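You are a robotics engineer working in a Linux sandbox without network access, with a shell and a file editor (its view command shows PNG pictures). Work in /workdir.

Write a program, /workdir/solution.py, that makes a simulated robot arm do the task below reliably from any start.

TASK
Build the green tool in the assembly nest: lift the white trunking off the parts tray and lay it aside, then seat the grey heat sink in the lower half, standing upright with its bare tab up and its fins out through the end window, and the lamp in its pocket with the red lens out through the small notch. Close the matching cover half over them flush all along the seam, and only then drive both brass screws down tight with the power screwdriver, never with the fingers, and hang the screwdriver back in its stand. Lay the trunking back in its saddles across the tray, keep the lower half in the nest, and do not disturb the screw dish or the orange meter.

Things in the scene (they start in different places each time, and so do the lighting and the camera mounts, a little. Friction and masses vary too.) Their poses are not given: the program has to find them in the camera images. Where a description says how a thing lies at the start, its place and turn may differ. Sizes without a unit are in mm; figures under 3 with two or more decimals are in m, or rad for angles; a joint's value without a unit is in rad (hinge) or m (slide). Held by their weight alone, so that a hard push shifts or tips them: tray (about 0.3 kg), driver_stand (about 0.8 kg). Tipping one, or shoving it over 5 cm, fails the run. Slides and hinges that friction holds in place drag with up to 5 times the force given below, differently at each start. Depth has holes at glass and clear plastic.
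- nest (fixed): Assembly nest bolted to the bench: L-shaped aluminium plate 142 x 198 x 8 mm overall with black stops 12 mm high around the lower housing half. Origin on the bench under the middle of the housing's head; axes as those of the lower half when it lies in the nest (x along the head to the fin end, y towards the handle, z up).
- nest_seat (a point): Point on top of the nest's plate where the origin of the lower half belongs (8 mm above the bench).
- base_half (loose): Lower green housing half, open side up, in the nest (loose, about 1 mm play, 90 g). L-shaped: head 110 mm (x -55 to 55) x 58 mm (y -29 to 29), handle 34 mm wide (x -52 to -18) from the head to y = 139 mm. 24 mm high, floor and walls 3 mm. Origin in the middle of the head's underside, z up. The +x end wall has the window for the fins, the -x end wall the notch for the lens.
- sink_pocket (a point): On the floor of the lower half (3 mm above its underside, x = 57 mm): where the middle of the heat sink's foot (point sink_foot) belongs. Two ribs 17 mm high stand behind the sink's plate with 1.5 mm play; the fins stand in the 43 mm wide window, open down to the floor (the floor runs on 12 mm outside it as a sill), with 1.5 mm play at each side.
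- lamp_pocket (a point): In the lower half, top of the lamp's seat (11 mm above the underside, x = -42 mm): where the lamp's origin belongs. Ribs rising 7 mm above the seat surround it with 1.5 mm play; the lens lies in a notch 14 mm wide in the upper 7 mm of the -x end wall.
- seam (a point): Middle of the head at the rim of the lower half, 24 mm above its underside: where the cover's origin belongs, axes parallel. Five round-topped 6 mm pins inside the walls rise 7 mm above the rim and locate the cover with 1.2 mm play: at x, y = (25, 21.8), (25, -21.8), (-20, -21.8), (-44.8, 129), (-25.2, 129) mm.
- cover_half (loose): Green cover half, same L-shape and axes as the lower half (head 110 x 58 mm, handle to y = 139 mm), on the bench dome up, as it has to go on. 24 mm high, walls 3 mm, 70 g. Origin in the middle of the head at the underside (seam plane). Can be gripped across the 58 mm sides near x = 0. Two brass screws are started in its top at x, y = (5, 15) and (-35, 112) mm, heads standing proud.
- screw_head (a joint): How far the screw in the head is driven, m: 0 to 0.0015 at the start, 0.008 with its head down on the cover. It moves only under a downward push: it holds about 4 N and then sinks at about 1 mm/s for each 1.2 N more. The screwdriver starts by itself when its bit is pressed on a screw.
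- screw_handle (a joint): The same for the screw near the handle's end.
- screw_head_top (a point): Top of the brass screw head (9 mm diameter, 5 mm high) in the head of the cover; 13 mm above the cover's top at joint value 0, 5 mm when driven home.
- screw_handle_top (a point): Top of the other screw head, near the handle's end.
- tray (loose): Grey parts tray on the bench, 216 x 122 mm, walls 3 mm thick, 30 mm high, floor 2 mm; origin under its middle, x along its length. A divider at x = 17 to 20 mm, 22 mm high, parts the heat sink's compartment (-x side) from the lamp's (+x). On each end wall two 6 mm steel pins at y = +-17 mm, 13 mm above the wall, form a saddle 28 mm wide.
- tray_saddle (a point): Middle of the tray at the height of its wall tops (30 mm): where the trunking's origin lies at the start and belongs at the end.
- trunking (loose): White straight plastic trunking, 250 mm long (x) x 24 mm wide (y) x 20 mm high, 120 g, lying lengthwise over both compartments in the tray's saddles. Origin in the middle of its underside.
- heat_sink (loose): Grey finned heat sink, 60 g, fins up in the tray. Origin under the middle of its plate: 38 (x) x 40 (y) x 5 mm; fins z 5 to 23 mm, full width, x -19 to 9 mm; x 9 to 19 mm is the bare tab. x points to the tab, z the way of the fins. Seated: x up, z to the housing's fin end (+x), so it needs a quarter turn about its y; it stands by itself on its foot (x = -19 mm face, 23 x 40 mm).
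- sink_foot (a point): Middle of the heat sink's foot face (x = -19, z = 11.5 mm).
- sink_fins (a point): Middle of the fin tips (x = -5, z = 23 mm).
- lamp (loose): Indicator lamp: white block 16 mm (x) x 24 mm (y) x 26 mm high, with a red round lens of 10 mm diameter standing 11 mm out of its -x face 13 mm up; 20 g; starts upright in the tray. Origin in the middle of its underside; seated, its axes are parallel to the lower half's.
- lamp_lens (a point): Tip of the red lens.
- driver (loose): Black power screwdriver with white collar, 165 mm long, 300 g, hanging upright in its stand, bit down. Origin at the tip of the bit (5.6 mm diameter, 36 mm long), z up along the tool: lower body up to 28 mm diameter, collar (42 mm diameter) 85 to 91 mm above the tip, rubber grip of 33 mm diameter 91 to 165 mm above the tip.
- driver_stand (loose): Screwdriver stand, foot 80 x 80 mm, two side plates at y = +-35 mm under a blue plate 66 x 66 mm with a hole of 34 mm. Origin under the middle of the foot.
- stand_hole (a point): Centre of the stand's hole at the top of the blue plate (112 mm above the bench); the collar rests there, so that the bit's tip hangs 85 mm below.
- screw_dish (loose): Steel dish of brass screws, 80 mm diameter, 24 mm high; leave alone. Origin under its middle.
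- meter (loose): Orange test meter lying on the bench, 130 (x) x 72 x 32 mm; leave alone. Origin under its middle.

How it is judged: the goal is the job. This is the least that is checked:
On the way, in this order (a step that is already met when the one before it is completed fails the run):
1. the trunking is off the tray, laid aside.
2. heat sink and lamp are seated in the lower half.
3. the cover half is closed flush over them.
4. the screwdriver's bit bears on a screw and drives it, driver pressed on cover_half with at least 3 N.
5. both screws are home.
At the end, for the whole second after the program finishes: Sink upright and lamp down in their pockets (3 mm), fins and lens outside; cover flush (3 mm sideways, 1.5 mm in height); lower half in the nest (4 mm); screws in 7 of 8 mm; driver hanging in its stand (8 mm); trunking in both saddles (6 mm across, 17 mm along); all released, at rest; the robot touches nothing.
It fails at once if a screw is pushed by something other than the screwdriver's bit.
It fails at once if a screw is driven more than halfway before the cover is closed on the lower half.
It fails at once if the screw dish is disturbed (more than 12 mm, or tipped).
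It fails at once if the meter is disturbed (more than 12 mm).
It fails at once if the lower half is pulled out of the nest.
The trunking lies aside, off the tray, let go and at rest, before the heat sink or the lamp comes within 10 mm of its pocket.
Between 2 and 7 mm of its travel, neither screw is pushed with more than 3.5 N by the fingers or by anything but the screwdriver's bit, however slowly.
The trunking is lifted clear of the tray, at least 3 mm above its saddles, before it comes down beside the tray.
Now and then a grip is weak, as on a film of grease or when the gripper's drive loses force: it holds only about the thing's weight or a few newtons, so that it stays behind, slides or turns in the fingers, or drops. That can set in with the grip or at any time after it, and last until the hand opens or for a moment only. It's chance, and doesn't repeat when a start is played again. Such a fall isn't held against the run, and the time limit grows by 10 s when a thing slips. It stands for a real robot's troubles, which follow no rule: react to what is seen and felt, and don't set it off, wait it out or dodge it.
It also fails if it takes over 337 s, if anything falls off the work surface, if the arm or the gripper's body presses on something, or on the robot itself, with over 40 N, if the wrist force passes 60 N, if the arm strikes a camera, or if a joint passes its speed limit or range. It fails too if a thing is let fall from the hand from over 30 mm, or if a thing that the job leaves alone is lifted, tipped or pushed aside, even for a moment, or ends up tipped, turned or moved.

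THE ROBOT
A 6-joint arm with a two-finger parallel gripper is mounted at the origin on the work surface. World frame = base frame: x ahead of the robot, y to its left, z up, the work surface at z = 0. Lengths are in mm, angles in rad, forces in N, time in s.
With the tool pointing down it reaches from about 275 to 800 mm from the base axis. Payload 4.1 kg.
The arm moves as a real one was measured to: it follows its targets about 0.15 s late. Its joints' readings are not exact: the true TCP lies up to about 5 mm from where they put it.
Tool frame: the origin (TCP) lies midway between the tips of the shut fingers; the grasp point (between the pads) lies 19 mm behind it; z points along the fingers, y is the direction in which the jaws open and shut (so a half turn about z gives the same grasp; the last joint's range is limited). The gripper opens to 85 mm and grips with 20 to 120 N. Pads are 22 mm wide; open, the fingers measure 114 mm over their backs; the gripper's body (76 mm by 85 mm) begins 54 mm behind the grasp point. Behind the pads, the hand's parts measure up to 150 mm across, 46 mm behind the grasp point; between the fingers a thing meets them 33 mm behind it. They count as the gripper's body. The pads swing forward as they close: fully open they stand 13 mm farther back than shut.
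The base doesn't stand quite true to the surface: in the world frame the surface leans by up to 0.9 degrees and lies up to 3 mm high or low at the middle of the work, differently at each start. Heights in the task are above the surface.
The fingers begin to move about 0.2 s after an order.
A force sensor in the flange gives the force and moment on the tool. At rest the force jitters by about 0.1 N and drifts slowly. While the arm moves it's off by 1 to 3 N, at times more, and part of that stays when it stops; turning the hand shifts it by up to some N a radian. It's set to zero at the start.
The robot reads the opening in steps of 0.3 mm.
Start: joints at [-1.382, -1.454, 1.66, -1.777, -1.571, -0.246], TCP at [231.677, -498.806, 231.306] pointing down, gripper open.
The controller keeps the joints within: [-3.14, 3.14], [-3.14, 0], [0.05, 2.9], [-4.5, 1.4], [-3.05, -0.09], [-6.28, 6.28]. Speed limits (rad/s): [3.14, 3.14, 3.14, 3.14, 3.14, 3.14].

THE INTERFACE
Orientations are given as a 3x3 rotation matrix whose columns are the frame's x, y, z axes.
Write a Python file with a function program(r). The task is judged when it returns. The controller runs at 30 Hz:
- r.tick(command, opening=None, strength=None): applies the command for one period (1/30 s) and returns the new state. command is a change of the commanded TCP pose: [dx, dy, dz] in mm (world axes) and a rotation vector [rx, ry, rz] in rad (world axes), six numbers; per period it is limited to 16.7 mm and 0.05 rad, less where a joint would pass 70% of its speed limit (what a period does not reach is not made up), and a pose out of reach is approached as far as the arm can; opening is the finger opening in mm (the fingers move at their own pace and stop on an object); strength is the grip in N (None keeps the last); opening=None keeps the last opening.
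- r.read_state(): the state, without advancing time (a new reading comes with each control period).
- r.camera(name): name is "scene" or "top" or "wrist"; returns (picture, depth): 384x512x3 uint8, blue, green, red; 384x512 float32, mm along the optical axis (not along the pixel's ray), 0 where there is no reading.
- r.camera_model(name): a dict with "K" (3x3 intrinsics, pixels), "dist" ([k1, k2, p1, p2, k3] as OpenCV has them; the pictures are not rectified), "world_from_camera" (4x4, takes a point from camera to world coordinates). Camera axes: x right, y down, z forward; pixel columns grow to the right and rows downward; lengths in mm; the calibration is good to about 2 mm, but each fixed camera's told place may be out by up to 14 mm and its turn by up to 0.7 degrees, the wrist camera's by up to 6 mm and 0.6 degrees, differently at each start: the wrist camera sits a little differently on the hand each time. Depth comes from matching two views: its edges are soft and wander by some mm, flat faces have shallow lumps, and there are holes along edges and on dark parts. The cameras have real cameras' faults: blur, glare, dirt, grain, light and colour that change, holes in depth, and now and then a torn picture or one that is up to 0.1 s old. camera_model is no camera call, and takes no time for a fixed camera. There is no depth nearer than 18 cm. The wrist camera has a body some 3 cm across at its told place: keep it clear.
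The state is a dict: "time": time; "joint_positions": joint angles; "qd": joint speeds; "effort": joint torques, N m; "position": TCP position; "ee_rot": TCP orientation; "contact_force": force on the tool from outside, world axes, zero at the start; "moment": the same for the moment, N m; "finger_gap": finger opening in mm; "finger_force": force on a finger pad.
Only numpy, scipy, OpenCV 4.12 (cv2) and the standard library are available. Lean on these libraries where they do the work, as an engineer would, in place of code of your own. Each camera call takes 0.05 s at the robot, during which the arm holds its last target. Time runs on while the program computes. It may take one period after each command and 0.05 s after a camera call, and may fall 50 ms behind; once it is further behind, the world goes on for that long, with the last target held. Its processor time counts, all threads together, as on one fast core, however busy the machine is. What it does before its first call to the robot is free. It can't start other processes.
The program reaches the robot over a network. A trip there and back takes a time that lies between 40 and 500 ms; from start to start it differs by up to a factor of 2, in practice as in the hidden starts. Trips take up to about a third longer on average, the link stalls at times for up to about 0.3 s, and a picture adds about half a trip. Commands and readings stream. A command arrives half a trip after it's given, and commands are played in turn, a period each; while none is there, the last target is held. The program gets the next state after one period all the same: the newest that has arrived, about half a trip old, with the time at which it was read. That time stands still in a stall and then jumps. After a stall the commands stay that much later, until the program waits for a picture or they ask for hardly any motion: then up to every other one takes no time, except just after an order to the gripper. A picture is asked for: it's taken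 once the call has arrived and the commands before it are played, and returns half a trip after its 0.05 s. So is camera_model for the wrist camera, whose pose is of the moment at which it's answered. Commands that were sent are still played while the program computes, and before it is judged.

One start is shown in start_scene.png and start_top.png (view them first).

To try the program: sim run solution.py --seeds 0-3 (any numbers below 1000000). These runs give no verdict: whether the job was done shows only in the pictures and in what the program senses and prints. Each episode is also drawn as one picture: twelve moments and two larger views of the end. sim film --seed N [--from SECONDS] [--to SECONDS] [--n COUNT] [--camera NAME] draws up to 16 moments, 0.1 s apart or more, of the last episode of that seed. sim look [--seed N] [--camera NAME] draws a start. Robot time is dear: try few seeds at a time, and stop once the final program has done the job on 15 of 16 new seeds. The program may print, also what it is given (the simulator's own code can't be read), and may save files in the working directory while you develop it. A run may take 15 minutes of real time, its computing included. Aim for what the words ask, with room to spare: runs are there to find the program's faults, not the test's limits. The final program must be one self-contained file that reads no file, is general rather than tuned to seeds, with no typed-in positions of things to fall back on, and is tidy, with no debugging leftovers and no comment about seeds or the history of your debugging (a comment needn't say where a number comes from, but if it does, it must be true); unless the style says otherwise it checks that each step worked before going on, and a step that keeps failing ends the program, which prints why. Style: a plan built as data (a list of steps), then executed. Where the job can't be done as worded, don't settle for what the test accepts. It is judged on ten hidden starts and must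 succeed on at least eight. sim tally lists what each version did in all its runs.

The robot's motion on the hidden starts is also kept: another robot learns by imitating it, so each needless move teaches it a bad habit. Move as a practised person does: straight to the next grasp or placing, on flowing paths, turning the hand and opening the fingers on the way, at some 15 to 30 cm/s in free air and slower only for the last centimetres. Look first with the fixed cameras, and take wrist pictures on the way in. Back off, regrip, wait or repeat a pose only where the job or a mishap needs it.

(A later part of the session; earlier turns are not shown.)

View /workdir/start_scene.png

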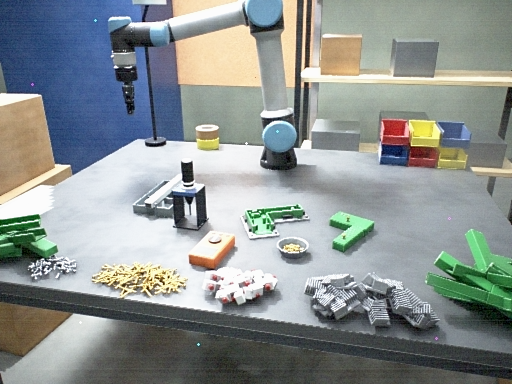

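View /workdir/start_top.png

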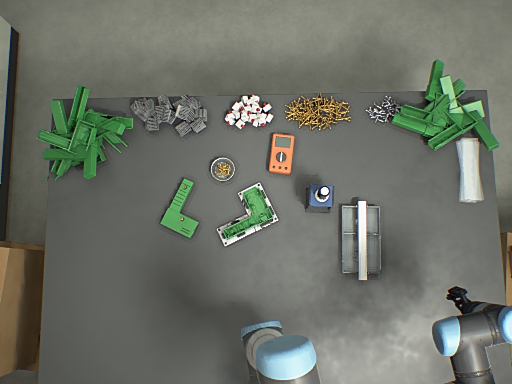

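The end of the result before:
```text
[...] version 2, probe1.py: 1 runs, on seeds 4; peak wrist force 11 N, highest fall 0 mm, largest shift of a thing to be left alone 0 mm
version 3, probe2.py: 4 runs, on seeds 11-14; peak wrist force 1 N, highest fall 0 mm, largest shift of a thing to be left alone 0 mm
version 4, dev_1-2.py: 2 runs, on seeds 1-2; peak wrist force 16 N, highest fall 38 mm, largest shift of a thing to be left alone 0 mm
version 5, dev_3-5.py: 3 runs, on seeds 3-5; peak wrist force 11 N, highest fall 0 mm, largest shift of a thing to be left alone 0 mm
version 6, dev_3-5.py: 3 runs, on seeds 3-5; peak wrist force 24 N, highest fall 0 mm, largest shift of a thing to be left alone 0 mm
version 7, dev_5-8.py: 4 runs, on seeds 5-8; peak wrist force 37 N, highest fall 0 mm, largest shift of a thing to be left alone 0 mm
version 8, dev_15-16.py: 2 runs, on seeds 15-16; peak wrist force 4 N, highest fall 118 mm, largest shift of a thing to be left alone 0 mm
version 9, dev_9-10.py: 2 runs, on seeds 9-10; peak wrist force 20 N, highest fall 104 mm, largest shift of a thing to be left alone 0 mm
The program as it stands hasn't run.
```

```bash
cd /workdir && python3 show.py 19952 | cut -c1-200 | head -90; python3 show.py 19973 | cut -c1-200 | sed -n 15,70p
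```

```text
   0.0    fit stand q=0.84 moved [-1.17  4.22  0.   -0.   -0.   20.42] at [ 661.39 -215.85   -6.09] -13.6
   0.0    fit stand q=0.74 moved [ 0.52  4.93  0.   -0.    0.   -1.68] at [ 661.45 -215.26   -6.08] -12.7
   0.0    fit stand q=0.60 moved [ -1.13   4.41   0.    -0.    -0.   -12.31] at [ 658.05 -215.89   -6.08] -1.3
   0.0    fit stand q=0.43 moved [-11.63  -1.91  -0.     0.    -0.    -3.91] at [ 651.43 -228.08   -6.27] 30.1
   0.6    fit pads q=0.91 moved [ 1.12 -5.07 -4.18  0.   -0.   -0.02] at [ 1.12 -5.07 -4.18] -0.0
   0.6 look 1 tcp [ 231.68 -498.8   231.3 ] normal [-0.13 -0.72] z0 -5.6 tilt [-0.07  0.1 ] shift [ 1.12 -5.07 -4.18 -0.02]
   2.7 go -> None gap 85.4
   3.2    fit pads q=0.91 moved [-0.16 -0.08  0.13  0.   -0.    0.03] at [ 0.96 -5.15 -4.05] 0.0
   3.2 look 2 tcp [463.36 -95.89 230.04] normal [-0.38 -0.81] z0 -0.7 tilt [-0.11  0.21] shift [ 1.04 -5.11 -4.11 -0.01]
   3.2    depth lower half [0.6] up [0. 0. 1.]
   3.2    fit lower half q=0.87 moved [-0.54  0.49 -1.16  0.01  0.    1.1 ] at [457.72 -85.31   6.27] -23.4
   4.6 go -> None gap 60.1
   5.1 look 3 tcp [ 661.62 -224.24  243.83] normal [-0.42 -0.79] z0 -0.6 tilt [-0.12  0.21] shift [ 1.04 -5.11 -4.11 -0.01]
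   5.1    depth screwdriver [0.76] up [0. 0. 1.]
   5.1    fit screwdriver q=0.80 moved [-3.52 -0.37  0.   -0.   -0.01 -0.  ] at [ 662.92 -226.39   26.4 ] -57.6
   5.1    depth stand [0.38 0.19] up [0. 0. 1.]
   5.1    fit stand q=0.89 moved [ 2.03  4.85 -0.   -0.    0.   -4.78] at [ 663.81 -225.99   -0.59] -15.4
   7.0 grip -> None gap 31.1
   8.4 XX DROP screwdriver [ 608.14 -181.5   257.42]
   9.8 release -> None gap 54.3
   9.8 recover -> None gap 54.3
  10.6 go -> None gap 60.1
  11.0 look 4 tcp [438.86 -38.38 240.38] normal [-0.39 -0.84] z0 -0.2 tilt [-0.11  0.21] shift [ 1.04 -5.11 -4.11 -0.01]
  11.0    depth screwdriver [0.28 0.28 0.28 0.28] up [0. 0. 1.]
  11.0    fit screwdriver q=0.62 moved [ 3.07 -2.45 -0.    0.   -0.   -0.03] at [473.36  33.55   1.09] 115.0
  11.0    fit screwdriver q=0.51 moved [-2.21 -3.2   0.   -0.   -0.   -5.74] at [473.09  33.57   1.08] -160.7
  11.0    fit screwdriver q=0.62 moved [-3.07  2.45 -0.   -0.    0.    0.02] at [473.36  33.55   1.09] -65.0
  11.0    fit screwdriver q=0.51 moved [ 2.22  3.2   0.    0.    0.   -5.8 ] at [473.1   33.57   1.08] 19.2
  11.0    depth screwdriver [0.28 0.28 0.28 0.28] up [0. 0. 1.]
  11.0    fit screwdriver q=0.42 moved [ 2.09 -0.99 -0.    0.   -0.    0.26] at [476.75  15.73  27.85] 25.3
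  11.0    fit screwdriver q=0.30 moved [ 0.05 -2.01 -0.   -0.   -0.   -0.38] at [476.25  16.63  27.86] 114.6
  11.0    fit screwdriver q=0.42 moved [-2.09  0.98 -0.   -0.    0.    0.29] at [476.75  15.73  27.85] -154.7
  11.0    fit screwdriver q=0.30 moved [-0.05  2.01 -0.    0.    0.   -0.4 ] at [476.25  16.63  27.86] -65.4
  11.0    depth fallen screwdriver [0.28 0.24 0.27 0.26] up [1. 0. 0.]
  11.0    fit fallen screwdriver q=0.45 moved [ 3.83 -0.32  0.   -0.    0.   -3.32] at [498.41 -69.88  18.74] -114.9
  11.0    fit fallen screwdriver q=0.05 moved [-1.05 -2.52  0.   -0.   -0.   -3.9 ] at [444.47  89.47  20.71] -114.9
  11.0    fit fallen screwdriver q=0.24 moved [ 1.1  -0.78 -0.   -0.   -0.    1.56] at [337.14 -59.22  17.8 ] -114.9
  11.0    fit fallen screwdriver q=0.08 moved [ 1.11 -2.05  0.   -0.   -0.   -6.78] at [395.98  63.32  20.  ] -114.9
  12.3 go -> None gap 60.1
  12.8 look 5 tcp [328.9  -38.4  239.08] normal [-0.35 -0.81] z0 -0.9 tilt [-0.11  0.21] shift [ 1.04 -5.11 -4.11 -0.01]
  12.8    depth screwdriver [0.28 0.28 0.28 0.28] up [0. 0. 1.]
  12.8    fit screwdriver q=0.19 moved [-2.94 -2.28 -0.    0.   -0.   -0.15] at [365.75  28.04   0.31] 114.9
  12.8    fit screwdriver q=0.19 moved [-2.28  2.91 -0.   -0.   -0.   -0.28] at [365.73  28.07   0.31] -155.3
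  12.8    fit screwdriver q=0.19 moved [ 2.94  2.28 -0.   -0.    0.   -0.16] at [365.75  28.04   0.31] -65.2
  12.8    fit screwdriver q=0.19 moved [ 2.28 -2.91 -0.    0.    0.   -0.28] at [365.73  28.07   0.31] 24.7
  12.8    depth screwdriver [0.28 0.28 0.28 0.28] up [0. 0. 1.]
  12.8    fit screwdriver q=0.21 moved [ 1.77  0.09 -0.    0.    0.   -0.39] at [366.01  16.56  27.16] 24.6
  12.8    fit screwdriver q=0.20 moved [ 0.15 -1.85 -0.   -0.   -0.    1.11] at [366.05  16.66  27.16] 116.1
  12.8    fit screwdriver q=0.21 moved [-1.77 -0.08 -0.   -0.   -0.   -0.39] at [366.01  16.56  27.16] -155.4
  12.8    fit screwdriver q=0.20 moved [-0.15  1.85 -0.    0.    0.    1.11] at [366.05  16.66  27.16] -63.9
  12.8    depth fallen screwdriver [0.26 0.24 0.24 0.26] up [1. 0. 0.]
  12.8    fit fallen screwdriver q=0.06 moved [-3.81 -5.13  0.    0.    0.    4.59] at [285.14  69.    19.4 ] -113.5
  12.8    fit fallen screwdriver q=0.34 moved [-3.79  3.98 -0.   -0.   -0.    0.2 ] at [381.48  29.36  19.43] -113.5
  12.8    fit fallen screwdriver q=0.05 moved [-1.86 -1.98 -0.    0.   -0.   -3.82] at [335.24  89.96  20.01] -113.5
  12.8    fit fallen screwdriver q=0.12 moved [-1.21 -3.17  0.    0.    0.    4.98] at [297.9   47.84  19.18] -113.5
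  14.4 go -> None gap 60.1
  14.9 look 6 tcp [438.85  91.58 241.69] normal [-0.42 -0.94] z0 1.3 tilt [-0.11  0.21] shift [ 1.04 -5.11 -4.11 -0.01]
  14.9    depth screwdriver [0.28 0.28 0.28 0.28] up [0. 0. 1.]
  14.9    fit screwdriver q=0.11 moved [ 2.59  2.25 -0.    0.   -0.    0.02] at [473.84 162.87   2.76] 25.0
  14.9    fit screwdriver q=0.11 moved [ 2.23 -2.59 -0.   -0.   -0.    0.03] at [473.85 162.86   2.76] 115.0
  14.9    fit screwdriver q=0.11 moved [-2.59 -2.25 -0.   -0.    0.    0.02] at [473.84 162.87   2.76] -155.0
  14.9    fit screwdriver q=0.11 moved [-2.23  2.59 -0.    0.    0.    0.03] at [473.85 162.86   2.76] -65.0
  14.9    depth screwdriver [0.28 0.28 0.28 0.28] up [0. 0. 1.]
  14.9    fit screwdriver q=0.10 moved [ 2.04  0.08 -0.   -0.   -0.    0.05] at [476.26 146.67  29.51] 25.0
  14.9    fit screwdriver q=0.10 moved [ 0.2  -2.05 -0.   -0.   -0.   -0.03] at [476.21 146.79  29.51] 115.0
  14.9    fit screwdriver q=0.10 moved [-2.04 -0.07 -0.    0.    0.    0.05] at [476.26 146.66  29.51] -155.0
  14.9    fit screwdriver q=0.10 moved [-0.2   2.05 -0.    0.    0.   -0.03] at [476.21 146.79  29.51] -65.0
  14.9    depth fallen screwdriver [0.26 0.23 0.24 0.22] up [1. 0. 0.]
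  14.9    fit fallen screwdriver q=0.08 moved [-2.55 -4.64  0.    0.    0.    5.28] at [395.12 197.66  21.75] -114.2
  14.9    fit fallen screwdriver q=0.34 moved [-4.89  4.9   0.   -0.   -0.    0.82] at [494.78 153.88  21.77] -114.2
  14.9    fit fallen screwdriver q=0.05 moved [-2.41 -3.68 -0.    0.   -0.   -3.35] at [443.93 221.13  22.49] -114.2
  14.9    fit fallen screwdriver q=0.22 moved [-3.14  1.8   0.    0.   -0.    2.1 ] at [331.23  71.56  19.21] -114.2
  16.8 go -> None gap 60.1
  17.3 look 7 tcp [ 438.87 -168.37  237.1 ] normal [-0.35 -0.77] z0 -1.5 tilt [-0.11  0.21] shift [ 1.04 -5.11 -4.11 -0.01]
  17.3    depth screwdriver [0.26 0.26 0.26 0.26] up [0. 0. 1.]
  17.3    fit screwdriver q=0.23 moved [-0.29  2.92 -0.   -0.   -0.    2.03] at [468.73 -99.87  -0.44] 32.0
  17.3    fit screwdriver q=0.28 moved [ 3.22  0.03  0.    0.   -0.    0.02] at [468.8  -99.49  -0.43] 120.0
  17.3    fit screwdriver q=0.23 moved [ 0.28 -2.94  0.    0.    0.    2.03] at [468.73 -99.85  -0.44] -148.0
  17.3    fit screwdriver q=0.28 moved [-3.22 -0.03  0.   -0.    0.    0.02] at [468.8  -99.49  -0.43] -60.0
  17.3    depth screwdriver [0.27 0.27 0.27 0.27] up [0. 0. 1.]
  17.3    fit screwdriver q=0.36 moved [-2.68 -0.96 -0.    0.    0.01 -9.15] at [ 470.6  -118.44   26.33] 20.8
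  17.3    fit screwdriver q=0.29 moved [-0.45  1.72 -0.   -0.    0.    5.59] at [ 471.18 -117.51   26.34] 125.6
  17.3    fit screwdriver q=0.36 moved [ 2.68  0.96 -0.   -0.   -0.01 -9.28] at [ 470.6  -118.43   26.33] -159.3
  17.3    fit screwdriver q=0.29 moved [ 0.45 -1.72 -0.    0.   -0.    5.59] at [ 471.18 -117.51   26.34] -54.4
  17.3    depth fallen screwdriver [0.3  0.23 0.3  0.23] up [1. 0. 0.]
  17.3    fit fallen screwdriver q=0.49 moved [-4.52  3.04 -0.    0.   -0.    0.75] at [ 542.98 -165.68   18.14] -114.8
  17.3    fit fallen screwdriver q=0.10 moved [-5.62 -2.07  0.    0.   -0.   -2.53] at [440.79 -38.55  19.21] -114.8
  17.3    fit fallen screwdriver q=0.44 moved [0.43 0.48 0.   0.   0.   2.73] at [356.58 -75.11  18.2 ] -114.8
  17.3    fit fallen screwdriver q=0.40 moved [-1.22  0.71 -0.    0.   -0.   -1.89] at [ 381.48 -169.7    17.09] -114.8
  18.9 go -> None gap 60.1
   5.0    fit screwdriver q=0.89 moved [-2.31 -2.07 -0.   -0.01  0.    0.  ] at [ 695.8  -160.93   34.47] -57.6
   5.0    depth stand [0.46 0.22] up [0. 0. 1.]
   5.0    fit stand q=0.92 moved [-1.32  4.25 -0.    0.   -0.   -1.23] at [ 695.96 -160.88    7.47] 5.9
   6.9 grip -> None gap 31.1
   8.4 XX DROP screwdriver [ 625.91 -135.46  264.4 ]
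   9.1 go -> None gap 29.6
   9.8 release -> None gap 54.3
   9.8 recover -> None gap 54.3
  10.6 go -> None gap 60.1
  11.2 look 4 tcp [456.07 -92.59 246.84] normal [0.   0.41] z0 6.4 tilt [ 0.1  -0.02] shift [-3.   -0.74 -3.84  0.33]
  11.2    depth screwdriver [0.28 0.28 0.28 0.28] up [0. 0. 1.]
  11.2    fit screwdriver q=0.23 moved [ 0.19 -2.32  0.   -0.    0.    1.05] at [487.67 -23.31   5.89] 116.1
  11.2    fit screwdriver q=0.20 moved [-2.28 -0.56 -0.   -0.   -0.   -0.09] at [487.48 -22.98   5.89] -155.1
  11.2    fit screwdriver q=0.23 moved [-0.19  2.31  0.    0.   -0.    1.06] at [487.67 -23.31   5.89] -63.9
  11.2    fit screwdriver q=0.20 moved [ 2.28  0.56 -0.    0.    0.   -0.09] at [487.48 -22.98   5.89] 24.9
  11.2    depth screwdriver [0.28 0.28 0.28 0.28] up [0. 0. 1.]
  11.2    fit screwdriver q=0.16 moved [ 2.47  3.84 -0.    0.   -0.    0.06] at [490.27 -33.94  32.97] 25.1
  11.2    fit screwdriver q=0.15 moved [ 3.87 -2.46 -0.    0.   -0.   -1.19] at [490.25 -33.91  32.97] 113.8
  11.2    fit screwdriver q=0.16 moved [-2.47 -3.84 -0.   -0.    0.    0.06] at [490.27 -33.94  32.97] -154.9
  11.2    fit screwdriver q=0.15 moved [-3.88  2.46 -0.   -0.    0.   -1.19] at [490.25 -33.91  32.97] -66.2
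  11.2    depth fallen screwdriver [0.47 0.26 0.27 0.29] up [1. 0. 0.]
  11.2    fit fallen screwdriver q=0.34 moved [ 1.49 -0.47 -0.    0.    0.   -2.54] at [368.13 -68.83  25.22] 90.0
  12.5 go -> None gap 60.1
  13.0 look 5 tcp [346.1  -92.6  246.41] normal [0.06 0.47] z0 6.4 tilt [ 0.1  -0.02] shift [-3.   -0.74 -3.84  0.33]
  13.0    depth screwdriver [0.28 0.28 0.28 0.28] up [0. 0. 1.]
  13.0    fit screwdriver q=0.13 moved [-4.32 -2.53 -0.    0.    0.    0.01] at [379.77 -27.31   5.8 ] 115.0
  13.0    fit screwdriver q=0.12 moved [-2.53  4.4  -0.    0.    0.    0.18] at [379.81 -27.38   5.8 ] -154.8
  13.0    fit screwdriver q=0.13 moved [ 4.33  2.53 -0.   -0.   -0.    0.01] at [379.78 -27.31   5.8 ] -65.0
  13.0    fit screwdriver q=0.13 moved [ 2.53 -4.4  -0.   -0.   -0.    0.18] at [379.81 -27.38   5.8 ] 25.2
  13.0    depth screwdriver [0.28 0.28 0.28 0.28] up [0. 0. 1.]
  13.0    fit screwdriver q=0.15 moved [ 3.59 -3.15  0.    0.    0.   -2.6 ] at [384.24 -39.8   32.9 ] 22.4
  13.0    fit screwdriver q=0.06 moved [-5.15  0.56 -0.   -0.   -0.    0.04] at [381.32 -43.36  32.93] 115.0
  13.0    fit screwdriver q=0.15 moved [-3.59  3.15  0.   -0.   -0.   -2.62] at [384.24 -39.8   32.9 ] -157.6
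  13.0    fit screwdriver q=0.06 moved [ 5.15 -0.56 -0.    0.    0.    0.04] at [381.32 -43.36  32.93] -65.0
  13.0    depth fallen screwdriver [0.51 0.24 0.26 0.25] up [1. 0. 0.]
  13.0    fit fallen screwdriver q=0.23 moved [-2.36 -1.11 -0.   -0.    0.   -3.47] at [390.47 -64.78  25.1 ] 82.7
  14.7 go -> None gap 60.1
  15.3 look 6 tcp [456.07  37.39 245.2 ] normal [-0.03  0.32] z0 5.6 tilt [ 0.1  -0.02] shift [-3.   -0.74 -3.84  0.33]
  15.3    depth screwdriver [0.28 0.28 0.28 0.28] up [0. 0. 1.]
  15.3    fit screwdriver q=0.03 moved [ 3.26 -1.06  0.    0.    0.   -0.11] at [485.24 108.94   5.27] 114.9
  15.3    fit screwdriver q=0.02 moved [-1.17 -3.22  0.    0.    0.    0.06] at [485.36 108.95   5.27] -154.9
  15.3    fit screwdriver q=0.03 moved [-3.27  1.06  0.   -0.   -0.   -0.11] at [485.23 108.95   5.27] -65.1
  15.3    fit screwdriver q=0.02 moved [ 1.14  3.24  0.   -0.   -0.    0.07] at [485.32 108.95   5.27] 25.1
  15.3    depth screwdriver [0.27 0.27 0.27 0.27] up [0. 0. 1.]
  15.3    fit screwdriver q=0.02 moved [ 0.58  1.76 -0.   -0.    0.    0.15] at [489.87  87.7   32.39] -154.8
  15.3    fit screwdriver q=0.03 moved [-3.34  3.34  0.   -0.   -0.    0.01] at [491.27  93.98  32.35] -65.0
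  15.3    fit screwdriver q=0.02 moved [-0.58 -1.76 -0.    0.   -0.    0.15] at [489.87  87.7   32.39] 25.2
  15.3    fit screwdriver q=0.03 moved [ 3.34 -3.34  0.    0.    0.    0.01] at [491.27  93.98  32.35] 115.0
  15.3    depth fallen screwdriver [0.42 0.26 0.29 0.25] up [1. 0. 0.]
  15.3    fit fallen screwdriver q=0.19 moved [-2.12  2.79  0.    0.   -0.   -2.95] at [395.1  -42.76  25.06] 96.2
  15.3    fit fallen screwdriver q=0.31 moved [-5.47 -1.98 -0.    0.    0.    0.26] at [542.21  -9.57  24.96] 96.2
  17.1 go -> None gap 60.1
  17.7 look 7 tcp [ 456.08 -222.59  247.1 ] normal [0.05 0.49] z0 7.5 tilt [ 0.1  -0.02] shift [-3.   -0.74 -3.84  0.33]
  17.7    depth screwdriver [0.28 0.28 0.28 0.28] up [0. 0. 1.]
  17.7    fit screwdriver q=0.15 moved [ 3.71 -2.52 -0.    0.   -0.   -0.71] at [ 486.37 -150.03    6.82] 114.3
  17.7    fit screwdriver q=0.26 moved [-2.94 -3.1  -0.    0.    0.    1.32] at [ 487.01 -150.4     6.82] -153.7
```

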